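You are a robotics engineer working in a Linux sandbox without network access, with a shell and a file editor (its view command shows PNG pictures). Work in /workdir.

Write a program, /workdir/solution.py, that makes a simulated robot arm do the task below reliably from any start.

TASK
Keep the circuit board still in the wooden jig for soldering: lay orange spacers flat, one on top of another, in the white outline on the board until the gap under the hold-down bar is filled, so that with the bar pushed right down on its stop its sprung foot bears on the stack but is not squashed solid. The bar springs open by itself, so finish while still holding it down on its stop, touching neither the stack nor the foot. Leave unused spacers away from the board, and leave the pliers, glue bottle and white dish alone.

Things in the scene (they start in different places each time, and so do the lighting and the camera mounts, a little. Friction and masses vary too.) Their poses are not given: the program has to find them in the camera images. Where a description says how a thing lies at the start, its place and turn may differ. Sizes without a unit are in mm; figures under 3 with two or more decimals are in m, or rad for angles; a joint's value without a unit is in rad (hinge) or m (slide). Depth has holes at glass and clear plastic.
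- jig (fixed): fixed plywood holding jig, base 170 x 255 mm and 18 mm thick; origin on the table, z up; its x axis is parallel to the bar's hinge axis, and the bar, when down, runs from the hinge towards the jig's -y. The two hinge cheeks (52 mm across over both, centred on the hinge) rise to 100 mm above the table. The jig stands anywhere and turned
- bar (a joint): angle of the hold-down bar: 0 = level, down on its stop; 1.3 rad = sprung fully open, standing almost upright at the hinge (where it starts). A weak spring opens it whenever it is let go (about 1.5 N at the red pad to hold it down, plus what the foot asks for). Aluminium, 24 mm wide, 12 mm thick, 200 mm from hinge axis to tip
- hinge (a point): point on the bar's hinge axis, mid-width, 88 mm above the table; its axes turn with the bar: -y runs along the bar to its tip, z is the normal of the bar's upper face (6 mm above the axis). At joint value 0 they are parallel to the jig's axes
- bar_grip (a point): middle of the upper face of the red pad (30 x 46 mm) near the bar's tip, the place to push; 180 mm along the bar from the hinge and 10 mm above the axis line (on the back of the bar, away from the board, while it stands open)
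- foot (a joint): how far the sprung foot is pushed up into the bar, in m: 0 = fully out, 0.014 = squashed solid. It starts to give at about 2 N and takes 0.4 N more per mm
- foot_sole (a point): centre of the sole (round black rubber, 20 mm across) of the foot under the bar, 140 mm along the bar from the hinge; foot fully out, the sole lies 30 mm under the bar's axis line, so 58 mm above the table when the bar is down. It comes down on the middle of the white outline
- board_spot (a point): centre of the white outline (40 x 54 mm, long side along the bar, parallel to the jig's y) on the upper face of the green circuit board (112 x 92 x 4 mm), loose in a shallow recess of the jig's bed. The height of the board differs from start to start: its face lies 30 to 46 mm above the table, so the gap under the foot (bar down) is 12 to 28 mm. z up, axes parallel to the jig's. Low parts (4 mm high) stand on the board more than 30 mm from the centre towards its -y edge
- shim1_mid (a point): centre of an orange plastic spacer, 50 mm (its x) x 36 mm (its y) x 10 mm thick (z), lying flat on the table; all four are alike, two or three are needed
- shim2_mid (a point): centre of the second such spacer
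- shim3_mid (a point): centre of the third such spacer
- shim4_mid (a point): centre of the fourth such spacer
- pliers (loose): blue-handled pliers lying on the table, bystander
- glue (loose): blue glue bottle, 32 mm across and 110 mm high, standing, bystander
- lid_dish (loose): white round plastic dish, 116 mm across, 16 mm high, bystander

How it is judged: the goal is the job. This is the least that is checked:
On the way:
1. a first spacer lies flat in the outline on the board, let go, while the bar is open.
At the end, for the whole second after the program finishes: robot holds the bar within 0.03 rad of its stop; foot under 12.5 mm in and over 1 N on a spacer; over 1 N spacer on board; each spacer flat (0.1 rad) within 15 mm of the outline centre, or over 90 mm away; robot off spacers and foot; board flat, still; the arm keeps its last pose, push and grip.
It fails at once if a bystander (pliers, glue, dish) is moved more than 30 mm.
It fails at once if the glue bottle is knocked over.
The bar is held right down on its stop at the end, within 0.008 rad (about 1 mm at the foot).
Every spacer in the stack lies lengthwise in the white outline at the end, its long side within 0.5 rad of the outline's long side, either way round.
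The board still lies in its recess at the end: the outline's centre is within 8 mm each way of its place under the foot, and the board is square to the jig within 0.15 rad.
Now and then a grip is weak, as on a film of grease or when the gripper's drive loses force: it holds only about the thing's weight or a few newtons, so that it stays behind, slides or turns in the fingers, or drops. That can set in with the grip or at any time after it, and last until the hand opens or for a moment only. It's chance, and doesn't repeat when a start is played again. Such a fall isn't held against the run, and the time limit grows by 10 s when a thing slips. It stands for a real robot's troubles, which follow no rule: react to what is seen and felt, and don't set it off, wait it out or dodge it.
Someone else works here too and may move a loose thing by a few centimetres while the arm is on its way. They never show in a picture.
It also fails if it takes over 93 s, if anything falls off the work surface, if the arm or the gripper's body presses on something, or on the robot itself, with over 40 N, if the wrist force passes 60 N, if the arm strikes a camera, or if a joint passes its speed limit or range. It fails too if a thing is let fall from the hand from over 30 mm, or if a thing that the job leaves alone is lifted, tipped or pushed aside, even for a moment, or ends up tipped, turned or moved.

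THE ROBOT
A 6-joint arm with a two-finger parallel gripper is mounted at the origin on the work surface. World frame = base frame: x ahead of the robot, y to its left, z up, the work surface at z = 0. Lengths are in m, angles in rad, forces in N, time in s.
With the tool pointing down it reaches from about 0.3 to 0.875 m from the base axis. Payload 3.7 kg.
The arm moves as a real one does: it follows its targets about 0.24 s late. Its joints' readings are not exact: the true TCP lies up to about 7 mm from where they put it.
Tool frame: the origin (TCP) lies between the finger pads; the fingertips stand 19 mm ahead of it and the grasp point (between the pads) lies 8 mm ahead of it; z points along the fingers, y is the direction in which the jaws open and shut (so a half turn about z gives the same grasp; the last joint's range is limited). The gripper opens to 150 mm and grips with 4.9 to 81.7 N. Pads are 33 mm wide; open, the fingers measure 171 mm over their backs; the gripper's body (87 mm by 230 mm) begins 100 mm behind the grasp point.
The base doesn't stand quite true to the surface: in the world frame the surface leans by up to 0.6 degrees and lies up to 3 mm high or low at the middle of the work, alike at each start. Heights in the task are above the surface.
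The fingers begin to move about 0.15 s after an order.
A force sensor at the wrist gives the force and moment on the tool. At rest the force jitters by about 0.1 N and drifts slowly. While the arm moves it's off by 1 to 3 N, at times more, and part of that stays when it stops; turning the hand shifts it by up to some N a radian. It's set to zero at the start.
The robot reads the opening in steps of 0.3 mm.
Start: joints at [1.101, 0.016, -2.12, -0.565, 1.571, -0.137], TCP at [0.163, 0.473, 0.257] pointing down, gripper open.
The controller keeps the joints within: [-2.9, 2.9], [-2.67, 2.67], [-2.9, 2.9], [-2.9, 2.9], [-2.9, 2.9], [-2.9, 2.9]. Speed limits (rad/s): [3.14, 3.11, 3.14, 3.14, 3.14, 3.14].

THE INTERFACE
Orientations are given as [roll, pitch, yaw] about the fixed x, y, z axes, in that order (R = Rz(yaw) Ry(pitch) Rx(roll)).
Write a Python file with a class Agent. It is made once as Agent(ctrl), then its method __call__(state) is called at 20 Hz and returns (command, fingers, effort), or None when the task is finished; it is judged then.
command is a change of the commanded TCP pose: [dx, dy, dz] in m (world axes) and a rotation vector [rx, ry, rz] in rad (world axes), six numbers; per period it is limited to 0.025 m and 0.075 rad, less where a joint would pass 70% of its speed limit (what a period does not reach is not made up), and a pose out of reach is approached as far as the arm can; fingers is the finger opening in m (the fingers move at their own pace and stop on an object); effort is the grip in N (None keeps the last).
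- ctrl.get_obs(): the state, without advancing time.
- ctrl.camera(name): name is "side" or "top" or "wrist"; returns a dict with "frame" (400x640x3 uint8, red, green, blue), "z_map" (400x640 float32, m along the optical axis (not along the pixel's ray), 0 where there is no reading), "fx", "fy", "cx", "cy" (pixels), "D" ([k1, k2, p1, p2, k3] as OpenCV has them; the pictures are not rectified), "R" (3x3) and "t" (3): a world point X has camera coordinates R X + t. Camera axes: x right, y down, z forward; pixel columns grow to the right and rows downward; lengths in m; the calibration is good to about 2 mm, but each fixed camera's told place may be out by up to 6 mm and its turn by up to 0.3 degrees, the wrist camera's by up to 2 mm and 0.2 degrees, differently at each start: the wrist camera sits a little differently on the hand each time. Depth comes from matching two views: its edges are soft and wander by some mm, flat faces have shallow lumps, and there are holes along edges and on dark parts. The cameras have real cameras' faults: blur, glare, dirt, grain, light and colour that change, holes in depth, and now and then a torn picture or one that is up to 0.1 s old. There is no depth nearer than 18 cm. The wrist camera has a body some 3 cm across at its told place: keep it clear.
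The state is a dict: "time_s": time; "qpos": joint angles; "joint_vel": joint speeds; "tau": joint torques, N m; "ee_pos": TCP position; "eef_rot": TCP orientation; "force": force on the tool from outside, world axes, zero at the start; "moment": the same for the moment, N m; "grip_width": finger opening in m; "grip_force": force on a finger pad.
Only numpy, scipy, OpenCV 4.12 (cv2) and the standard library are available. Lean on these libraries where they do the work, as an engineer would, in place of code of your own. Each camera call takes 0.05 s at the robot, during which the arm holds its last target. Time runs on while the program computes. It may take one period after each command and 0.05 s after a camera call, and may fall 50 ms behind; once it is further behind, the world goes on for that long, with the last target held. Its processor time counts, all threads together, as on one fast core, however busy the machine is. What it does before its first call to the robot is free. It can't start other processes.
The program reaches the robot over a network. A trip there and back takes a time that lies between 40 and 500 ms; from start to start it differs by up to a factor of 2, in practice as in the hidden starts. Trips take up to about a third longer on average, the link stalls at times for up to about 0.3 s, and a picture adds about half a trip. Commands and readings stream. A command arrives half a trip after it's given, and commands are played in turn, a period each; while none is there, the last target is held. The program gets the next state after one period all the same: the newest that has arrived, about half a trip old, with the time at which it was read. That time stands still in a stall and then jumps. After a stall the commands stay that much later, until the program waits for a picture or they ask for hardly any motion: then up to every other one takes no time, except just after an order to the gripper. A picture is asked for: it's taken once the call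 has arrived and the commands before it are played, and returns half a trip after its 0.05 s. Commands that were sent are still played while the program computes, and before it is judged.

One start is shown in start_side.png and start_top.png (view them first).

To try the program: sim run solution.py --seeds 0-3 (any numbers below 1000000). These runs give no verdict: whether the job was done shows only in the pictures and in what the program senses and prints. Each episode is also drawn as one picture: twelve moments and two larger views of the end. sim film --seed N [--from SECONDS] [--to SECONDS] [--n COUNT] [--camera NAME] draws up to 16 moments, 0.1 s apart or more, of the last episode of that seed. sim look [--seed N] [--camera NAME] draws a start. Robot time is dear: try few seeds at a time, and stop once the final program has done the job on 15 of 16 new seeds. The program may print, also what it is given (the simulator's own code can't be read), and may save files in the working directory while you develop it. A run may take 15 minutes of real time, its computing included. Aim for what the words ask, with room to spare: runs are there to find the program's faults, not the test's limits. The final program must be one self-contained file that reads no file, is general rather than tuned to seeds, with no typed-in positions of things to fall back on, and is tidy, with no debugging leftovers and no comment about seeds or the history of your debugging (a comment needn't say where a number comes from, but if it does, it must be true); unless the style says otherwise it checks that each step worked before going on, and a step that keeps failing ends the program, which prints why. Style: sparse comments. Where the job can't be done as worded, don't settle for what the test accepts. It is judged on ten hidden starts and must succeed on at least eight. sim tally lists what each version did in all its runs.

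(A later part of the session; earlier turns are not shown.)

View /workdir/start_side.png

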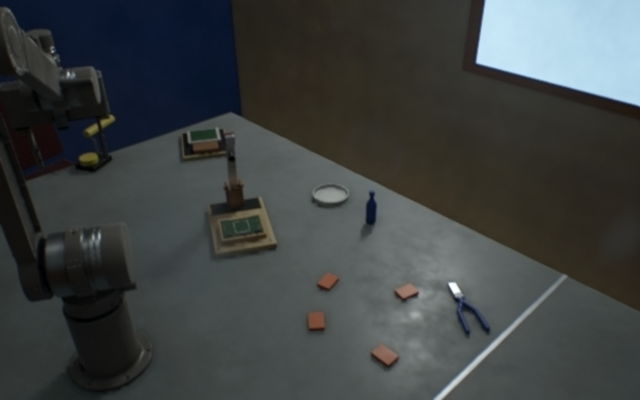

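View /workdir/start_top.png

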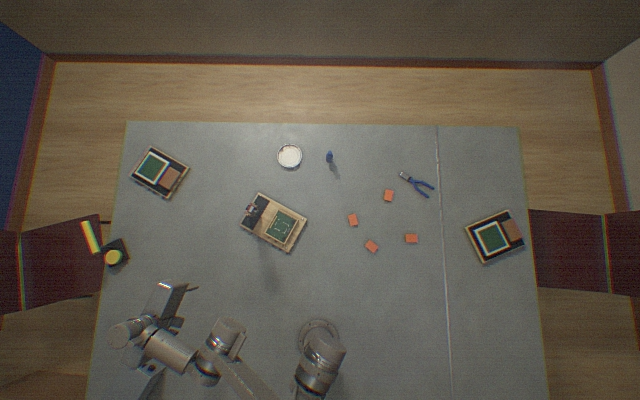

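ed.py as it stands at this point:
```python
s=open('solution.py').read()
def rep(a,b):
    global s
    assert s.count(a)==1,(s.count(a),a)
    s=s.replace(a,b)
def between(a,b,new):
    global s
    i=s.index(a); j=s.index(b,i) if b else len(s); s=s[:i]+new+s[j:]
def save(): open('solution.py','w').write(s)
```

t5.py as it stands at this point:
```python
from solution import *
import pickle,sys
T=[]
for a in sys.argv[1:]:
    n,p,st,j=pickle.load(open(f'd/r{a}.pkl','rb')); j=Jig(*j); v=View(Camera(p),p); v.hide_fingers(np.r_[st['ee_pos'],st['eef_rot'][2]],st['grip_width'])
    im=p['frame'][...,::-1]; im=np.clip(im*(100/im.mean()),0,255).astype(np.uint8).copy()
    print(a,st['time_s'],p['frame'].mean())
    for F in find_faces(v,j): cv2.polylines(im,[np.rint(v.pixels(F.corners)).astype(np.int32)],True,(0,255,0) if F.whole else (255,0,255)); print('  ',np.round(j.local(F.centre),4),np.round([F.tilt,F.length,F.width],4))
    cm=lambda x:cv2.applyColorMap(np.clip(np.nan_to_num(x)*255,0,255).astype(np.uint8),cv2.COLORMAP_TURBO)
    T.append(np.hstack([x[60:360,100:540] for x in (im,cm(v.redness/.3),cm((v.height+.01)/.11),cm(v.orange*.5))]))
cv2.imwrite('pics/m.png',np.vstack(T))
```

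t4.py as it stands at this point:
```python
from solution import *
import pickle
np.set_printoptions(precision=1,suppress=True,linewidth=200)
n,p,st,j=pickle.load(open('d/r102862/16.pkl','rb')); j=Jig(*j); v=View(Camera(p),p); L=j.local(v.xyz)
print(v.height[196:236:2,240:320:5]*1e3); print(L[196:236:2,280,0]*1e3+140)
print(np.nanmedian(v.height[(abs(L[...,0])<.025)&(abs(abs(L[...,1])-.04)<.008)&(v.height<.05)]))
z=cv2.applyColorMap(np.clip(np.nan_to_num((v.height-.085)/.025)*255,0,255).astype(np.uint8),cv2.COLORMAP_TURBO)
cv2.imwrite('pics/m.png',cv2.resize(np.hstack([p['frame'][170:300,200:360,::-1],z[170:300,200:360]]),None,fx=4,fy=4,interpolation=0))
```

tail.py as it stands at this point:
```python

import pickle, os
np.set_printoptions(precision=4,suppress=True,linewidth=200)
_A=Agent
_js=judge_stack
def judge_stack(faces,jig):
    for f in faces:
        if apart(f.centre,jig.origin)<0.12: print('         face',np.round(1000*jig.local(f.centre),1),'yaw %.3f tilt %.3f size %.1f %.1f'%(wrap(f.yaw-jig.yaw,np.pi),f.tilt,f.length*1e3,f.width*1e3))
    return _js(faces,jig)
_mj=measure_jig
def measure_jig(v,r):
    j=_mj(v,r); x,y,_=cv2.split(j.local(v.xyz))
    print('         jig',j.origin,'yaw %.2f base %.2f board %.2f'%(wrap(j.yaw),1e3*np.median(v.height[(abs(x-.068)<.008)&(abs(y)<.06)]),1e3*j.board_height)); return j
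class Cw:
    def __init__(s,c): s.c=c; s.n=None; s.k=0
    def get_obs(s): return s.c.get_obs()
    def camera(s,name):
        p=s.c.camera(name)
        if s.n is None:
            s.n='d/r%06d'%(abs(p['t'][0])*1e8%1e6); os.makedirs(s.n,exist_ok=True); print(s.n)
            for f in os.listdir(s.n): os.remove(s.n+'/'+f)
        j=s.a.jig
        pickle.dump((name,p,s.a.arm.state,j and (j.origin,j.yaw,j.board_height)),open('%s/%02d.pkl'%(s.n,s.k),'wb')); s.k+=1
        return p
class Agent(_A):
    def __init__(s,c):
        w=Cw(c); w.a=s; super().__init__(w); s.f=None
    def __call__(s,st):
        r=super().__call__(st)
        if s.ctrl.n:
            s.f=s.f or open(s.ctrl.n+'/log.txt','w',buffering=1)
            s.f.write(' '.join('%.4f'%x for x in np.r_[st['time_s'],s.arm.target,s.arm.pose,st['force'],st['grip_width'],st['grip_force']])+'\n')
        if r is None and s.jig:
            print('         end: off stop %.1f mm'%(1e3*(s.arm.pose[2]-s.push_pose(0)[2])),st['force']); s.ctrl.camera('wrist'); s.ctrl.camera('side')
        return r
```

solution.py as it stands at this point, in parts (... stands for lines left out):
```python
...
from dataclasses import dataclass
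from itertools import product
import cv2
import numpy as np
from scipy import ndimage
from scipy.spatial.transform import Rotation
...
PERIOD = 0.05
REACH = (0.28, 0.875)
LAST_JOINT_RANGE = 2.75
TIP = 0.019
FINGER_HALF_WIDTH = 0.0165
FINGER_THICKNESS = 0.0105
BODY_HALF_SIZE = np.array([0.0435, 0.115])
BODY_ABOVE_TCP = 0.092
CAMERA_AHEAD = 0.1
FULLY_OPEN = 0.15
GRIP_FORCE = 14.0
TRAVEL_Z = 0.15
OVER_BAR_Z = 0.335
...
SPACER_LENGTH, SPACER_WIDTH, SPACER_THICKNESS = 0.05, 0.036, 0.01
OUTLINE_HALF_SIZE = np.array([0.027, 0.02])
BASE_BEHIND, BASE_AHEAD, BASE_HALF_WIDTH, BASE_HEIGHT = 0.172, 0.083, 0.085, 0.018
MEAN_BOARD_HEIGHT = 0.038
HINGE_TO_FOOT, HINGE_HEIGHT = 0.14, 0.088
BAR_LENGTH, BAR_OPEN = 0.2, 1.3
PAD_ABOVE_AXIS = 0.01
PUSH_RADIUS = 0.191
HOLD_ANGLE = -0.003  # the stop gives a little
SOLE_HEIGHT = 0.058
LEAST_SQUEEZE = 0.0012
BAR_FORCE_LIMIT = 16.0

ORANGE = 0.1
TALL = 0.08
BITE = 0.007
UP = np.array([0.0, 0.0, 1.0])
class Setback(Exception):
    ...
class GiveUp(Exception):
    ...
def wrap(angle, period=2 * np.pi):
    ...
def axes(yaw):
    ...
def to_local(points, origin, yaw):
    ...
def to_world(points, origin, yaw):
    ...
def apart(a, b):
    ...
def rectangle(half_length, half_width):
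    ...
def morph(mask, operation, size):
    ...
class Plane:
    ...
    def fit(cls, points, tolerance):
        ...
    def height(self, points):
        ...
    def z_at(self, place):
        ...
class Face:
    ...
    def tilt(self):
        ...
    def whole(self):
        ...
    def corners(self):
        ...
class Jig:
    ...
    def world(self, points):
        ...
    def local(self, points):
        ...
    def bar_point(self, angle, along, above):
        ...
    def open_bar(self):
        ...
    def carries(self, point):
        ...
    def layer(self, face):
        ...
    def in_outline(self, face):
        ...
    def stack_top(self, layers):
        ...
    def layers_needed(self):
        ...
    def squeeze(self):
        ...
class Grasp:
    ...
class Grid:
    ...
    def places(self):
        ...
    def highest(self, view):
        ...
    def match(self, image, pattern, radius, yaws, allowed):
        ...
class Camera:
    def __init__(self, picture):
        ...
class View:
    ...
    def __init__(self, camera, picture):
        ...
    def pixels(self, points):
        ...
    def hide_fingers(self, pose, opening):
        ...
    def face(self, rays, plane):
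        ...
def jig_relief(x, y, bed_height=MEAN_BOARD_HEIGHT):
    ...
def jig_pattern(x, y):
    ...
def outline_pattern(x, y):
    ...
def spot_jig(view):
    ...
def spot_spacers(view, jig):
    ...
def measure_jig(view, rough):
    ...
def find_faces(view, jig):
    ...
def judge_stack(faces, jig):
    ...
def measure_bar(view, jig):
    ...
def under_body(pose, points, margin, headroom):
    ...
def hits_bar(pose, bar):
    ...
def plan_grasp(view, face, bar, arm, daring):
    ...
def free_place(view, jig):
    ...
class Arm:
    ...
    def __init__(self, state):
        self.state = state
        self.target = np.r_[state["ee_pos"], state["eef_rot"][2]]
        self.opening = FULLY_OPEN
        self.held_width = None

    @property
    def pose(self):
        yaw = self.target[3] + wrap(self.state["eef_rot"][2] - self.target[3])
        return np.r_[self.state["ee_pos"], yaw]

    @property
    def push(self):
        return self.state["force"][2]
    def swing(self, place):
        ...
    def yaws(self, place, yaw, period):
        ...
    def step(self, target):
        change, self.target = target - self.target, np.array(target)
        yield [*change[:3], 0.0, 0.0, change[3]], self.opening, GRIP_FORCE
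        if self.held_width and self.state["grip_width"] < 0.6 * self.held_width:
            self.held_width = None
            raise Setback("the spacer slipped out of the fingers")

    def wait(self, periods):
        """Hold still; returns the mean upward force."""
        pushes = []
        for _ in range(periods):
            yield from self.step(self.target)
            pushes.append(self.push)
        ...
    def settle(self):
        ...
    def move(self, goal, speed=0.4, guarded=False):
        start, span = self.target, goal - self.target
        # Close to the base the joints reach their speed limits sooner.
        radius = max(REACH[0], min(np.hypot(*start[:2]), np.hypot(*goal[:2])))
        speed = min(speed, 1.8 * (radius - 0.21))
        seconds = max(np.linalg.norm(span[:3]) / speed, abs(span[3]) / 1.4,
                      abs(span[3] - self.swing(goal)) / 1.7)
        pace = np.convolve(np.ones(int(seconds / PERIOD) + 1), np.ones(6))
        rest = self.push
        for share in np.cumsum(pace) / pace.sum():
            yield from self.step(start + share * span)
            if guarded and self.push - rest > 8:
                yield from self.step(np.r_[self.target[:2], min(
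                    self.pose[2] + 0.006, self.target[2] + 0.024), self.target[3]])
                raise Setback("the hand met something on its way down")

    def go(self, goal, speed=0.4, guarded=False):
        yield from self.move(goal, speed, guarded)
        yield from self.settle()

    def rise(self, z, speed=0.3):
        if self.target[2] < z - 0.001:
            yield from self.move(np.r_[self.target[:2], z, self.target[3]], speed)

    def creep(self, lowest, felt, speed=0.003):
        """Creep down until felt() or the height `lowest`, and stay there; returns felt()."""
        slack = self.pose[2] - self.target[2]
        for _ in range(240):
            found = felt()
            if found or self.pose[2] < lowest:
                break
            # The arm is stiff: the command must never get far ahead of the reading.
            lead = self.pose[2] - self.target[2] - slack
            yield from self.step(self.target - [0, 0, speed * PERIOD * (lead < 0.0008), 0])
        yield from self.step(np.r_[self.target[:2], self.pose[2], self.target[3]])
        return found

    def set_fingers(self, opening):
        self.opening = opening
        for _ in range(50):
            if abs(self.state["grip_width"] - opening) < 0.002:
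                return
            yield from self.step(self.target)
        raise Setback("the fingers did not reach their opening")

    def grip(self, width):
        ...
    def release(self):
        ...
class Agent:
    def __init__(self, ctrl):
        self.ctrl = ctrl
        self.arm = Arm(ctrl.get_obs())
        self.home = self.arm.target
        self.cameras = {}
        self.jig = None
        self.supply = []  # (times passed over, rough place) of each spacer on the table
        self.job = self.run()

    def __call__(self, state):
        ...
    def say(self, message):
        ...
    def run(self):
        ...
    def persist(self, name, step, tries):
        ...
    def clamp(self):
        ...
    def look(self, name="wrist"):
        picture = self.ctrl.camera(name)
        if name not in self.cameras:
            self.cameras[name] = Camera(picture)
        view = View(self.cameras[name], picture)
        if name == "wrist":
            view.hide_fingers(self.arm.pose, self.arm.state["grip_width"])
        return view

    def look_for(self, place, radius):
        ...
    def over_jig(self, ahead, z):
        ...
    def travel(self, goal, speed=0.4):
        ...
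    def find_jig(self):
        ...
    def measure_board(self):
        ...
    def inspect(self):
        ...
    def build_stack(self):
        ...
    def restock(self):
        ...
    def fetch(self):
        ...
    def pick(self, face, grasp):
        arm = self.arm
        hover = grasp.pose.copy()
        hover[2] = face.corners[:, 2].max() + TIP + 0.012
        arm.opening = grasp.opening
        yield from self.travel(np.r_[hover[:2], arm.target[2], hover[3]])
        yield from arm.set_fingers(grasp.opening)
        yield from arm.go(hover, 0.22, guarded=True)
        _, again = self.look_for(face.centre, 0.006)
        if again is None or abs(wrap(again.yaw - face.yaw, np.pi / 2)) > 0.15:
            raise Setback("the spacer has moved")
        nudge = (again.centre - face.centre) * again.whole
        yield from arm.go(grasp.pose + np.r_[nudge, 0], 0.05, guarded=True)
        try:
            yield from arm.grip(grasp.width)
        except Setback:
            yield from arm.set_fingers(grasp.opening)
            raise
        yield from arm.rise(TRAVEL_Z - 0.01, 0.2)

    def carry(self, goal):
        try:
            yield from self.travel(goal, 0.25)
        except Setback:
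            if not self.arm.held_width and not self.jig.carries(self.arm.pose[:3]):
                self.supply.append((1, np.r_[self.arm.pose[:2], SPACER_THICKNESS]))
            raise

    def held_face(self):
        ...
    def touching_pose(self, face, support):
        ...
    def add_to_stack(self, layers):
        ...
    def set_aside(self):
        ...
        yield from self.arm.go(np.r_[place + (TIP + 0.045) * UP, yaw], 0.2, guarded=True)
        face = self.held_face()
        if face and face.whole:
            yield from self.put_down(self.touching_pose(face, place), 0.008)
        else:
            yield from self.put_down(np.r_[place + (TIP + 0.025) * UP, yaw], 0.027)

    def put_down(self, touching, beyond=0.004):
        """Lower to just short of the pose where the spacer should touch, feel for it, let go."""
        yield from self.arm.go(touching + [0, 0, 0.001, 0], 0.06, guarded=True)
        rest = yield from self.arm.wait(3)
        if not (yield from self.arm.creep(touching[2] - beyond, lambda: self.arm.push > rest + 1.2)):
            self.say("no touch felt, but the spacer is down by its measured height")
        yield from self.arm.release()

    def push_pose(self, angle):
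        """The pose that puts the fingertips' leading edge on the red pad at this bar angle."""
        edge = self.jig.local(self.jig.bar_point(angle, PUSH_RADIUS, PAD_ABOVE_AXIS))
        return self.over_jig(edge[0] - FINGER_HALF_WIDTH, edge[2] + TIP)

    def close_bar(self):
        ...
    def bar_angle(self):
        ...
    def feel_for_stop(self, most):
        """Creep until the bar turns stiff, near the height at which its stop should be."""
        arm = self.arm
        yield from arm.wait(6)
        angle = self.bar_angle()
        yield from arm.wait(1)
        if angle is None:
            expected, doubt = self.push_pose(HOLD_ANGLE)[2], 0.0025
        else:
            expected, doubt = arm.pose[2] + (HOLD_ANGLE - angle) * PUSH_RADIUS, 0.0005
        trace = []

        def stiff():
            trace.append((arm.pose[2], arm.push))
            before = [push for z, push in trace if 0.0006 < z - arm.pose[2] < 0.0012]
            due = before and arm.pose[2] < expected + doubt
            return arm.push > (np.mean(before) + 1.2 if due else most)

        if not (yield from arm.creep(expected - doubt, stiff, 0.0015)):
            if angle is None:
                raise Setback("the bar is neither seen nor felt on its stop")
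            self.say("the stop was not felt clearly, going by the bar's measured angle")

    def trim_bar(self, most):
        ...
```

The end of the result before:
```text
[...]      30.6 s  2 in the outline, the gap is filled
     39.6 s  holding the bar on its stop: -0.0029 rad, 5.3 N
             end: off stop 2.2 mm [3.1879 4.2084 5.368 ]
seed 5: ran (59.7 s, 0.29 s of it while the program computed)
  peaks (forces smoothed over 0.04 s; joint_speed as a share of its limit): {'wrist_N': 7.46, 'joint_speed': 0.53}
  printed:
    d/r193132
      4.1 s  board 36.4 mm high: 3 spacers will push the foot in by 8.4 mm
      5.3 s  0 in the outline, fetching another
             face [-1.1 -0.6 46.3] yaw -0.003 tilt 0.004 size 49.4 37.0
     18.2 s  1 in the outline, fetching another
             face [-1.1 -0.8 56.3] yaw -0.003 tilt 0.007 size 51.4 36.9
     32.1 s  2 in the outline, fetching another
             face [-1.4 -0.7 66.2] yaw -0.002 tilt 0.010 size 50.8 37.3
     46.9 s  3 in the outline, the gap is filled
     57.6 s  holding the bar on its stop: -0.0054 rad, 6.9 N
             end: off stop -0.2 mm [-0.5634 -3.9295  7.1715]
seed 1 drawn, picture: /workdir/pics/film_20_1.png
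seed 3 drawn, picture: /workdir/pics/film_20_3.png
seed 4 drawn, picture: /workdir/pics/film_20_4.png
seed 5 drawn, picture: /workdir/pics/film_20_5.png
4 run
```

```bash
cd /workdir; cat > knee.py <<'E'
from solution import *
import pickle,glob,sys
W=440;H=300;T=[]
for r in sys.argv[1:]:
    L=np.loadtxt(f'd/r{r}/log.txt'); n,p,st,j=pickle.load(open(sorted(glob.glob(f'd/r{r}/*.pkl'))[-2],'rb')); j=Jig(*j)
    v=View(Camera(p),p); v.hide_fingers(np.r_[st['ee_pos'],st['eef_rot'][2]],st['grip_width']); a=measure_bar(v,j)
    im=np.full((H,W,3),255,np.uint8)
    if a is not None:
        L=L[-170:]; ang=a+(L[:,7]-L[-1,7])/PUSH_RADIUS
        X=lambda a:int((a+.012)/.07*W); Y=lambda f:int(H-20-f*25)
        for q in(-.008,0,.008): cv2.line(im,(X(q),0),(X(q),H),(180,180,180))
        cv2.line(im,(X(j.squeeze/.14),0),(X(j.squeeze/.14),H),(0,200,0))
        for f in(0,5,10): cv2.line(im,(0,Y(f)),(W,Y(f)),(220,220,220))
        for q,f in zip(ang,L[:,11]): cv2.circle(im,(X(q),Y(f)),1,(200,0,0),-1)
        cv2.circle(im,(X(a),Y(L[-1,11])),5,(0,0,255))
    cv2.putText(im,r,(300,20),0,.6,0); cv2.rectangle(im,(0,0),(W,H),0); T.append(im)
while len(T)%4:T.append(T[0]*0)
cv2.imwrite('pics/m.png',np.vstack([np.hstack(T[i:i+4]) for i in range(0,len(T),4)]))
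E
python3 knee.py 451091 222588 006665 193132; tail -50 d/r193132/log.txt | awk 'NR%2{print $1,$4,$8,$12}'
```

View /workdir/pics/m.png

```text
55.1833 0.1166 0.1175 4.6818
55.2833 0.1164 0.1173 4.5352
55.3833 0.1163 0.1171 4.8036
55.4833 0.1161 0.1170 4.6919
55.5833 0.1160 0.1168 5.1172
55.6833 0.1158 0.1167 4.9486
55.7833 0.1157 0.1165 4.7655
55.8833 0.1155 0.1163 4.8130
55.9833 0.1154 0.1162 5.0892
56.0833 0.1152 0.1160 5.2758
56.1833 0.1151 0.1159 5.0558
56.2833 0.1149 0.1157 5.1315
56.3167 0.1148 0.1157 5.1842
56.4833 0.1146 0.1154 5.4529
56.5833 0.1145 0.1153 5.6640
56.6833 0.1143 0.1152 6.1124
56.7833 0.1150 0.1150 6.5556
56.8833 0.1150 0.1149 7.1122
56.9833 0.1150 0.1148 7.3952
57.0833 0.1150 0.1148 7.2070
57.1833 0.1150 0.1148 7.3374
57.2833 0.1150 0.1148 7.2500
57.3750 0.1150 0.1148 7.1977
57.4750 0.1150 0.1148 7.1469
57.5833 0.1150 0.1148 7.1446
```

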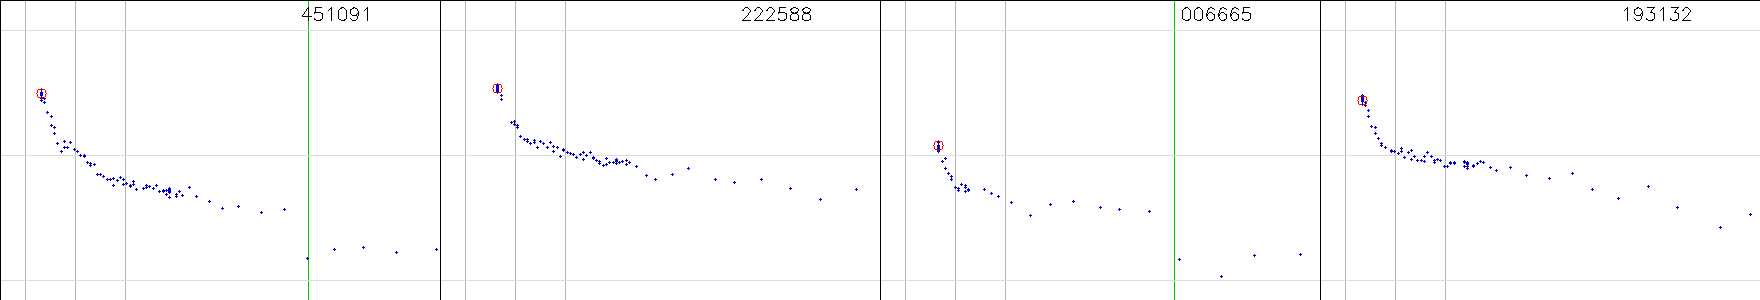

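```bash
cd /workdir; python3 - <<'E'
from ed import *
rep('''            self.held_width = None
            raise Setback("the spacer slipped out of the fingers")
''','''            self.held_width = None
            yield from self.recoil()
            raise Setback("the spacer slipped out of the fingers")

    def recoil(self):
        """Take back the descent that has been commanded but not yet made."""
        lift = np.clip(self.pose[2] + 0.006 - self.target[2], 0, 0.048)
        for part in np.diff(np.r_[np.arange(0, lift, 0.016), lift]):
            yield from self.step(self.target + [0, 0, part, 0])
''')
rep('''                yield from self.step(np.r_[self.target[:2], min(
                    self.pose[2] + 0.006, self.target[2] + 0.024), self.target[3]])
''','''                yield from self.recoil()
''')
between("    def creep(","    def set_fingers",'''    def creep(self, expected, beyond, felt, speed=0.0025):
        """Creep down until felt(), or to `beyond` under the expected height; returns felt()."""
        for _ in range(300):
            found = felt()
            if found or self.pose[2] < expected - beyond:
                break
            pace = speed * (2 if self.pose[2] > expected + 0.002 else 1)
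            # The arm is stiff: the command must never get far ahead of the reading.
            if self.pose[2] - self.target[2] > 0.0009 + 0.2 * pace:
                pace /= 4
            yield from self.step(self.target - [0, 0, pace * PERIOD, 0])
        yield from self.step(np.r_[self.target[:2], self.pose[2], self.target[3]])
        return found

    def touch_down(self, expected, beyond):
        rest = yield from self.wait(3)
        return (yield from self.creep(expected, beyond, lambda: self.push > rest + 1.5))

''')
rep("arm.creep(expected - doubt, stiff, 0.0015)","arm.creep(expected, doubt, stiff, 0.0012)")
rep("np.mean(before) + 1.2 if due","np.mean(before) + 1.0 if due")
between("    def put_down(","    def push_pose",'''    def put_down(self, touching, beyond=0.003):
        """Lower the spacer until it touches, and let go.

        The last stretch is crept, since a spacer that slips there ends up under the fingertips.
        """
        arm = self.arm
        yield from arm.go(touching + [0, 0, BITE + 0.001, 0], 0.08, guarded=True)
        if not (yield from arm.touch_down(touching[2], beyond)):
            self.say("no touch felt, but the spacer is down by its measured height")
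        yield from arm.release()

''')
rep('''        nudge = (again.centre - face.centre) * again.whole
        yield from arm.go(grasp.pose + np.r_[nudge, 0], 0.05, guarded=True)
''','''        goal = grasp.pose + np.r_[(again.centre - face.centre) * again.whole, 0]
        table = view.table.z_at(goal)
        if self.camera_lift is None and goal[2] - TIP - table < 0.005:
            goal[2] += yield from self.touch_table(goal, table)
        yield from arm.go(goal, 0.05, guarded=True)
''')
rep("_, again = self.look_for","view, again = self.look_for")
rep("    def carry(self, goal):",'''    def touch_table(self, pose, table):
        """Learn how far out the wrist camera's height is, by feeling for the table it sees."""
        arm = self.arm
        yield from arm.go(np.r_[pose[:2], table + TIP + 0.004, pose[3]], 0.05, guarded=True)
        yield from arm.wait(2)
        felt = yield from arm.touch_down(table + TIP, 0.004)
        self.camera_lift = np.clip(arm.pose[2] - TIP - table, -0.0035, 0.0035) if felt else 0.0
        self.jig.origin[2] += self.camera_lift
        return self.camera_lift

    def carry(self, goal):''')
rep("        self.jig = None\n","        self.camera_lift = None\n        self.jig = None\n")
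rep("""        view = View(self.cameras[name], picture)
""","""        if name == "wrist" and self.camera_lift:
            picture = dict(picture, t=picture["t"] - picture["R"] @ UP * self.camera_lift)
        view = View(self.cameras[name], picture)
""")
rep("LEAST_SQUEEZE = 0.0012","LEAST_SQUEEZE = 0.0008")
save()
E
cat > inj.py <<'E'

FAULTS={'451091':[(1,[0.032,0,0,0])],'006665':[(0,[0.004,0.012,0,0.4]),(2,[0,-0.012,0,0])],'030125':[(1,[0.003,0.024,0,0])],'736820':[(0,[0.06,0.01,0.004,0])]}
_B=Agent
class Agent(_B):
    k=0
    def put_down(s,touching,beyond=0.003):
        for k,d in FAULTS.get(s.ctrl.n[3:],[(0,[0.06,0.01,0.004,0])]):
            if k==s.k:
                touching=touching+np.r_[to_world(d[:3],0,s.jig.yaw),d[3]]; print('INJECT',d)
        s.k+=1
        yield from super().put_down(touching,beyond)
E
sed -i "s/print('         end: off stop/print('         lift',s.camera_lift,'end: off stop/" tail.py
cat solution.py tail.py inj.py > dbg2.py; sim run dbg2.py --seeds 0,1,4,7 | grep -v '  jig \['
```

```text
seed 0: ran (45.68 s, 0.32 s of it while the program computed)
  peaks (forces smoothed over 0.04 s; joint_speed as a share of its limit): {'wrist_N': 12.23, 'joint_speed': 0.38}
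  printed:
    d/r030125
      4.0 s  board 39.7 mm high: 2 spacers will push the foot in by 1.7 mm
      5.1 s  0 in the outline, fetching another
             face [-0.3 -0.6 49.5] yaw -0.003 tilt 0.008 size 49.8 36.0
     21.2 s  1 in the outline, fetching another
    INJECT [0.003, 0.024, 0, 0]
             face [ 1.2 28.5 55.7] yaw 0.013 tilt 0.391 size 50.7 35.0
             face [ 1.4 -4.4 49.5] yaw -0.003 tilt 0.004 size 46.1 26.8
             face [ 1.8 21.3 58.7] yaw -0.044 tilt 0.396 size 46.1 19.9
             face [ 2.3 39.6 50.9] yaw -0.043 tilt 0.033 size 50.4 12.6
             face [-0.5 -4.4 49.5] yaw -0.003 tilt 0.033 size 48.9 27.2
     37.4 s  taking up a spacer that lies wrong
     37.4 s  building the stack: the fingers cannot get at the spacer that lies wrong
             face [ 2.1 22.3 58.3] yaw 0.057 tilt 0.403 size 46.0 18.5
             face [ 1.7 39.8 50.5] yaw 0.014 tilt 0.022 size 49.7 11.8
             face [ 0.2 -4.5 49.6] yaw -0.008 tilt 0.022 size 48.9 27.5
             face [ 5.7 23.3 57.9] yaw 0.066 tilt 0.401 size 37.9 20.4
             face [ 2.2 40.4 50.6] yaw -0.094 tilt 0.024 size 50.6 11.8
             face [ 0.1 -4.7 49.5] yaw -0.003 tilt 0.024 size 49.0 26.9
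     38.0 s  taking up a spacer that lies wrong
     38.0 s  building the stack: the fingers cannot get at the spacer that lies wrong
             face [ 1.6 28.5 55.6] yaw 0.009 tilt 0.397 size 49.1 34.7
             face [-0.2 -4.6 49.6] yaw -0.003 tilt 0.009 size 46.3 27.1
             face [ 1.7 28.5 55.7] yaw 0.004 tilt 0.392 size 50.2 35.3
             face [-0.4 -3.9 49.6] yaw 0.048 tilt 0.016 size 48.3 25.6
     38.6 s  taking up a spacer that lies wrong
     38.6 s  building the stack: the fingers cannot get at the spacer that lies wrong
             face [ 2.  20.6 59.1] yaw -0.042 tilt 0.400 size 46.9 14.2
             face [ 1.7 36.6 52.7] yaw -0.057 tilt 0.076 size 49.5 13.1
             face [-0.3 -4.4 49.6] yaw -0.003 tilt 0.076 size 48.5 27.5
             face [ 1.5 21.3 58.7] yaw -1.516 tilt 0.396 size 50.6 50.0
             face [ 0.6 -4.9 49.6] yaw 0.074 tilt 0.007 size 47.6 24.3
     39.1 s  taking up a spacer that lies wrong
     41.2 s  building the stack: the spacer has moved
             face [ 2.7 20.  59.2] yaw 0.004 tilt 0.379 size 46.2 17.4
             face [ 1.  38.1 52.1] yaw 0.029 tilt 0.062 size 50.3 14.1
             face [-0.3 -4.4 49.6] yaw -0.002 tilt 0.062 size 49.6 27.0
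             face [ 1.3 28.5 55.8] yaw 0.007 tilt 0.388 size 50.8 35.2
             face [ 0.3 -3.4 49.5] yaw -0.004 tilt 0.004 size 47.1 24.5
     43.2 s  taking up a spacer that lies wrong
     43.2 s  building the stack: the fingers cannot get at the spacer that lies wrong
             face [ 2.  22.5 58.2] yaw -0.070 tilt 0.400 size 46.5 18.3
             face [ 0.7 39.6 51.1] yaw -0.004 tilt 0.036 size 48.7 12.1
             face [ 0.2 -4.6 49.6] yaw -0.009 tilt 0.036 size 48.8 27.4
             face [ 1.6 21.6 58.7] yaw -0.030 tilt 0.412 size 47.1 14.4
             face [ 1.8 38.2 51.8] yaw -0.016 tilt 0.053 size 48.7 14.3
             face [-0.3 -4.4 49.6] yaw -0.003 tilt 0.053 size 48.5 27.6
     43.8 s  taking up a spacer that lies wrong
     43.8 s  building the stack: the fingers cannot get at the spacer that lies wrong
     43.8 s  giving up: building the stack failed 6 times
             lift 0.0003437445556364712 end: off stop 43.2 mm [-0.9649 -4.2828  0.1842]
seed 1: ran (64.53 s, 0.28 s of it while the program computed)
  peaks (forces smoothed over 0.04 s; joint_speed as a share of its limit): {'wrist_N': 8.66, 'joint_speed': 0.42}
  printed:
    d/r451091
      4.0 s  board 43.2 mm high: 2 spacers will push the foot in by 5.2 mm
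      5.1 s  0 in the outline, fetching another
             face [-1.2  1.7 53.1] yaw -0.001 tilt 0.012 size 50.0 37.4
     21.8 s  1 in the outline, fetching another
    INJECT [0.032, 0, 0, 0]
             face [-0.8  1.7 53.1] yaw -0.000 tilt 0.015 size 50.8 37.1
     36.3 s  1 in the outline, fetching another
             face [-0.4  1.3 63. ] yaw -0.004 tilt 0.012 size 51.9 38.4
     52.3 s  2 in the outline, the gap is filled
     62.6 s  holding the bar on its stop: -0.0040 rad, 6.1 N
             lift -8.574490870022359e-05 end: off stop -0.8 mm [-5.2038 -2.8794  6.2929]
seed 4: ran (69.64 s, 0.29 s of it while the program computed)
  peaks (forces smoothed over 0.04 s; joint_speed as a share of its limit): {'wrist_N': 16.6, 'joint_speed': 0.35}
  printed:
    d/r006665
      4.0 s  board 42.9 mm high: 2 spacers will push the foot in by 4.9 mm
      5.3 s  0 in the outline, fetching another
    INJECT [0.004, 0.012, 0, 0.4]
             face [ 2.7 11.9 52.5] yaw 0.411 tilt 0.013 size 48.2 36.0
             face [ 2.5 11.6 52.6] yaw 0.411 tilt 0.004 size 48.6 35.5
     21.0 s  taking up a spacer that lies wrong
             face [-1.2 -0.5 52.7] yaw -0.003 tilt 0.012 size 49.8 35.8
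     32.3 s  1 in the outline, fetching another
    INJECT [0, -0.012, 0, 0]
             face [ -2.2 -12.   63. ] yaw 0.002 tilt 0.005 size 52.6 37.1
             face [ 4.7 12.5 52.5] yaw 0.016 tilt 0.026 size 36.1 8.4
             face [ -2.1 -12.   62.9] yaw 0.002 tilt 0.006 size 52.7 37.1
             face [ 0.9 12.5 52.5] yaw -0.025 tilt 0.045 size 44.3 8.4
     47.1 s  taking up a spacer that lies wrong
             face [-2.1 -0.1 62.8] yaw -0.003 tilt 0.010 size 51.7 36.9
     57.8 s  2 in the outline, the gap is filled
     67.7 s  holding the bar on its stop: -0.0028 rad, 5.9 N
             lift 0.00253040142317615 end: off stop -0.3 mm [-2.0382 -1.3326  5.9881]
seed 7: ran (98.67 s, 0.31 s of it while the program computed)
  peaks (forces smoothed over 0.04 s; joint_speed as a share of its limit): {'wrist_N': 10.21, 'joint_speed': 0.53}
  printed:
    d/r736820
      4.5 s  board 30.1 mm high: 3 spacers will push the foot in by 2.1 mm
      5.6 s  0 in the outline, fetching another
    INJECT [0.06, 0.01, 0.004, 0]
     22.4 s  no touch felt, but the spacer is down by its measured height
             face [62.4 10.3 36.2] yaw 0.005 tilt 0.389 size 46.8 36.9
             face [62.3 10.4 36.2] yaw -0.004 tilt 0.387 size 46.2 36.1
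     24.5 s  taking up a spacer that lies wrong
     40.0 s  0 in the outline, fetching another
             face [-0.7  0.1 39.9] yaw -0.003 tilt 0.014 size 51.1 35.5
     54.4 s  1 in the outline, fetching another
             face [-1.1 -0.2 49.9] yaw -0.003 tilt 0.010 size 51.4 36.6
     70.6 s  2 in the outline, fetching another
             face [-1.7 -0.1 60. ] yaw -0.003 tilt 0.011 size 51.0 37.0
     86.5 s  3 in the outline, the gap is filled
     96.6 s  holding the bar on its stop: -0.0026 rad, 5.1 N
             lift 0.0005257103181981687 end: off stop -0.4 mm [-3.0055 -3.4624  4.9997]
seed 0 drawn, picture: /workdir/pics/film_24_0.png
seed 1 drawn, picture: /workdir/pics/film_24_1.png
seed 4 drawn, picture: /workdir/pics/film_24_4.png
seed 7 drawn, picture: /workdir/pics/film_24_7.png
4 run
```

```bash
cd /workdir; python3 t5.py 451091/11 030125/11 030125/12 030125/15; awk '$1>11&&$1<37&&NR%6==0{print $1,$4,$8,$12,$13}' d/r451091/log.txt | paste - - -
```

View /workdir/pics/m.png

View /workdir/pics/film_24_1.png

```text
451091/11 36.3083 20.07405078125
   [-0.0008  0.0017  0.0532] [0.0153 0.0508 0.0371]
   [ 0.1315 -0.0025  0.0088] [0.0043 0.0502 0.035 ]
030125/11 37.425 136.25963932291666
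   [0.0012 0.0285 0.0554] [0.3911 0.0507 0.035 ]
   [ 0.0014 -0.0044  0.0492] [0.0044 0.0461 0.0268]
030125/12 37.425 134.876296875
   [0.0018 0.0213 0.0584] [0.3962 0.0461 0.0199]
   [0.0023 0.0396 0.0506] [0.0326 0.0504 0.0126]
   [-0.0005 -0.0044  0.0492] [0.0326 0.0489 0.0272]
030125/15 38.5667 136.40054947916667
   [0.0016 0.0285 0.0553] [0.3963 0.0491 0.0347]
   [-0.0002 -0.0046  0.0492] [0.0086 0.0463 0.0271]
11.1833 0.0190 0.0209 0.1450 0.0569	11.4833 0.0178 0.0194 0.0306 0.0569	11.7833 0.0171 0.0181 -0.1663 0.0569
12.0833 0.0175 0.0175 2.5023 0.0569	12.3833 0.0205 0.0174 6.7863 0.0569	12.6833 0.0207 0.0196 0.4965 0.0569
12.9833 0.0207 0.0207 0.0120 0.0459	13.2833 0.0257 0.0208 -0.1171 0.0358	13.5833 0.0754 0.0266 -1.1004 0.0358
13.8833 0.1301 0.0706 0.0114 0.0358	14.1833 0.1385 0.1236 2.0475 0.0358	14.4833 0.1304 0.1369 -1.1751 0.0358
14.7833 0.1216 0.1305 -0.6465 0.0358	15.0750 0.1128 0.1222 0.8018 0.0358	15.3833 0.1042 0.1132 0.5275 0.0358
15.6833 0.1018 0.1060 -1.9654 0.0358	15.9833 0.1018 0.1028 -0.0832 0.0358	16.4083 0.0982 0.1021 -0.0919 0.0358
16.7083 0.0791 0.0980 -0.1552 0.0358	17.0083 0.0731 0.0808 -0.1335 0.0358	17.3000 0.0731 0.0742 -0.3536 0.0358
17.6000 0.0726 0.0737 -0.0985 0.0358	17.9000 0.0711 0.0730 -0.2526 0.0358	18.2083 0.0696 0.0715 -0.3108 0.0358
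18.5000 0.0681 0.0700 0.1192 0.0358	18.8083 0.0666 0.0685 -0.2375 0.0358	19.1083 0.0653 0.0670 -0.3321 0.0358
19.4000 0.0647 0.0657 -0.2694 0.0358	19.7083 0.0651 0.0651 2.5034 0.0358	20.0083 0.0651 0.0650 0.3344 0.0396
20.3083 0.0971 0.0650 -0.5540 0.0498	20.6083 0.1250 0.0926 -0.4747 0.0498	20.9083 0.1416 0.1225 -0.4711 0.0688
21.2083 0.1596 0.1404 -0.6076 0.1216	21.5000 0.1596 0.1566 -0.0663 0.1499	21.9250 0.1593 0.1594 -0.1499 0.1499
22.2250 0.1561 0.1594 -0.1262 0.1293	22.5250 0.1522 0.1574 1.1840 0.0766	22.8250 0.1500 0.1540 1.2689 0.0581
23.1250 0.1500 0.1514 -1.5231 0.0581	23.4250 0.1500 0.1505 0.0579 0.0581	23.8500 0.1500 0.1503 0.0803 0.0575
24.1500 0.1500 0.1504 0.9680 0.0572	24.4417 0.1500 0.1502 0.1473 0.0572	24.7417 0.1483 0.1503 -0.0515 0.0572
25.0500 0.1048 0.1478 0.9792 0.0572	25.3500 0.0496 0.1096 0.1663 0.0572	25.6500 0.0395 0.0567 -0.7818 0.0572
25.9417 0.0395 0.0417 0.2946 0.0572	26.3667 0.0337 0.0401 0.0402 0.0572	26.6750 0.0222 0.0340 0.3576 0.0572
26.9750 0.0210 0.0235 0.2080 0.0572	27.2750 0.0210 0.0216 0.1006 0.0572	27.5750 0.0210 0.0214 1.0003 0.0358
27.8667 0.0458 0.0214 -0.4571 0.0358	28.1750 0.1053 0.0442 -0.5141 0.0358	28.4750 0.1400 0.0984 1.0192 0.0358
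28.7750 0.1366 0.1350 1.2999 0.0358	29.0667 0.1308 0.1358 -1.4454 0.0358	29.3667 0.1249 0.1309 -0.2105 0.0358
29.6750 0.1191 0.1251 -0.9986 0.0358	29.9667 0.1134 0.1205 0.3143 0.0358	30.2750 0.1118 0.1144 -0.0800 0.0358
30.5750 0.1118 0.1122 -0.1626 0.0358	31.0083 0.1053 0.1119 -0.1096 0.0358	31.3083 0.0898 0.1060 0.0269 0.0358
31.6083 0.0834 0.0914 -0.9934 0.0358	31.9083 0.0834 0.0845 -0.0546 0.0358	32.2000 0.0827 0.0839 -0.0370 0.0358
32.5000 0.0812 0.0830 -0.0637 0.0358	32.8083 0.0797 0.0815 0.1771 0.0358	33.1083 0.0782 0.0800 0.1194 0.0358
33.4083 0.0767 0.0785 0.0748 0.0358	33.7083 0.0756 0.0770 0.0214 0.0358	34.0083 0.0748 0.0759 -0.1502 0.0358
34.3000 0.0741 0.0752 1.1519 0.0358	34.6000 0.0752 0.0751 5.6500 0.0358	34.9083 0.0976 0.0747 0.1710 0.0498
35.2000 0.1250 0.0935 -0.7219 0.0498	35.5000 0.1416 0.1221 0.7423 0.0676	35.8083 0.1596 0.1405 0.3940 0.1216
36.1083 0.1596 0.1569 0.3178 0.1499	36.5250 0.1592 0.1594 0.1727 0.1499	36.8333 0.1568 0.1593 -1.7793 0.1207
```

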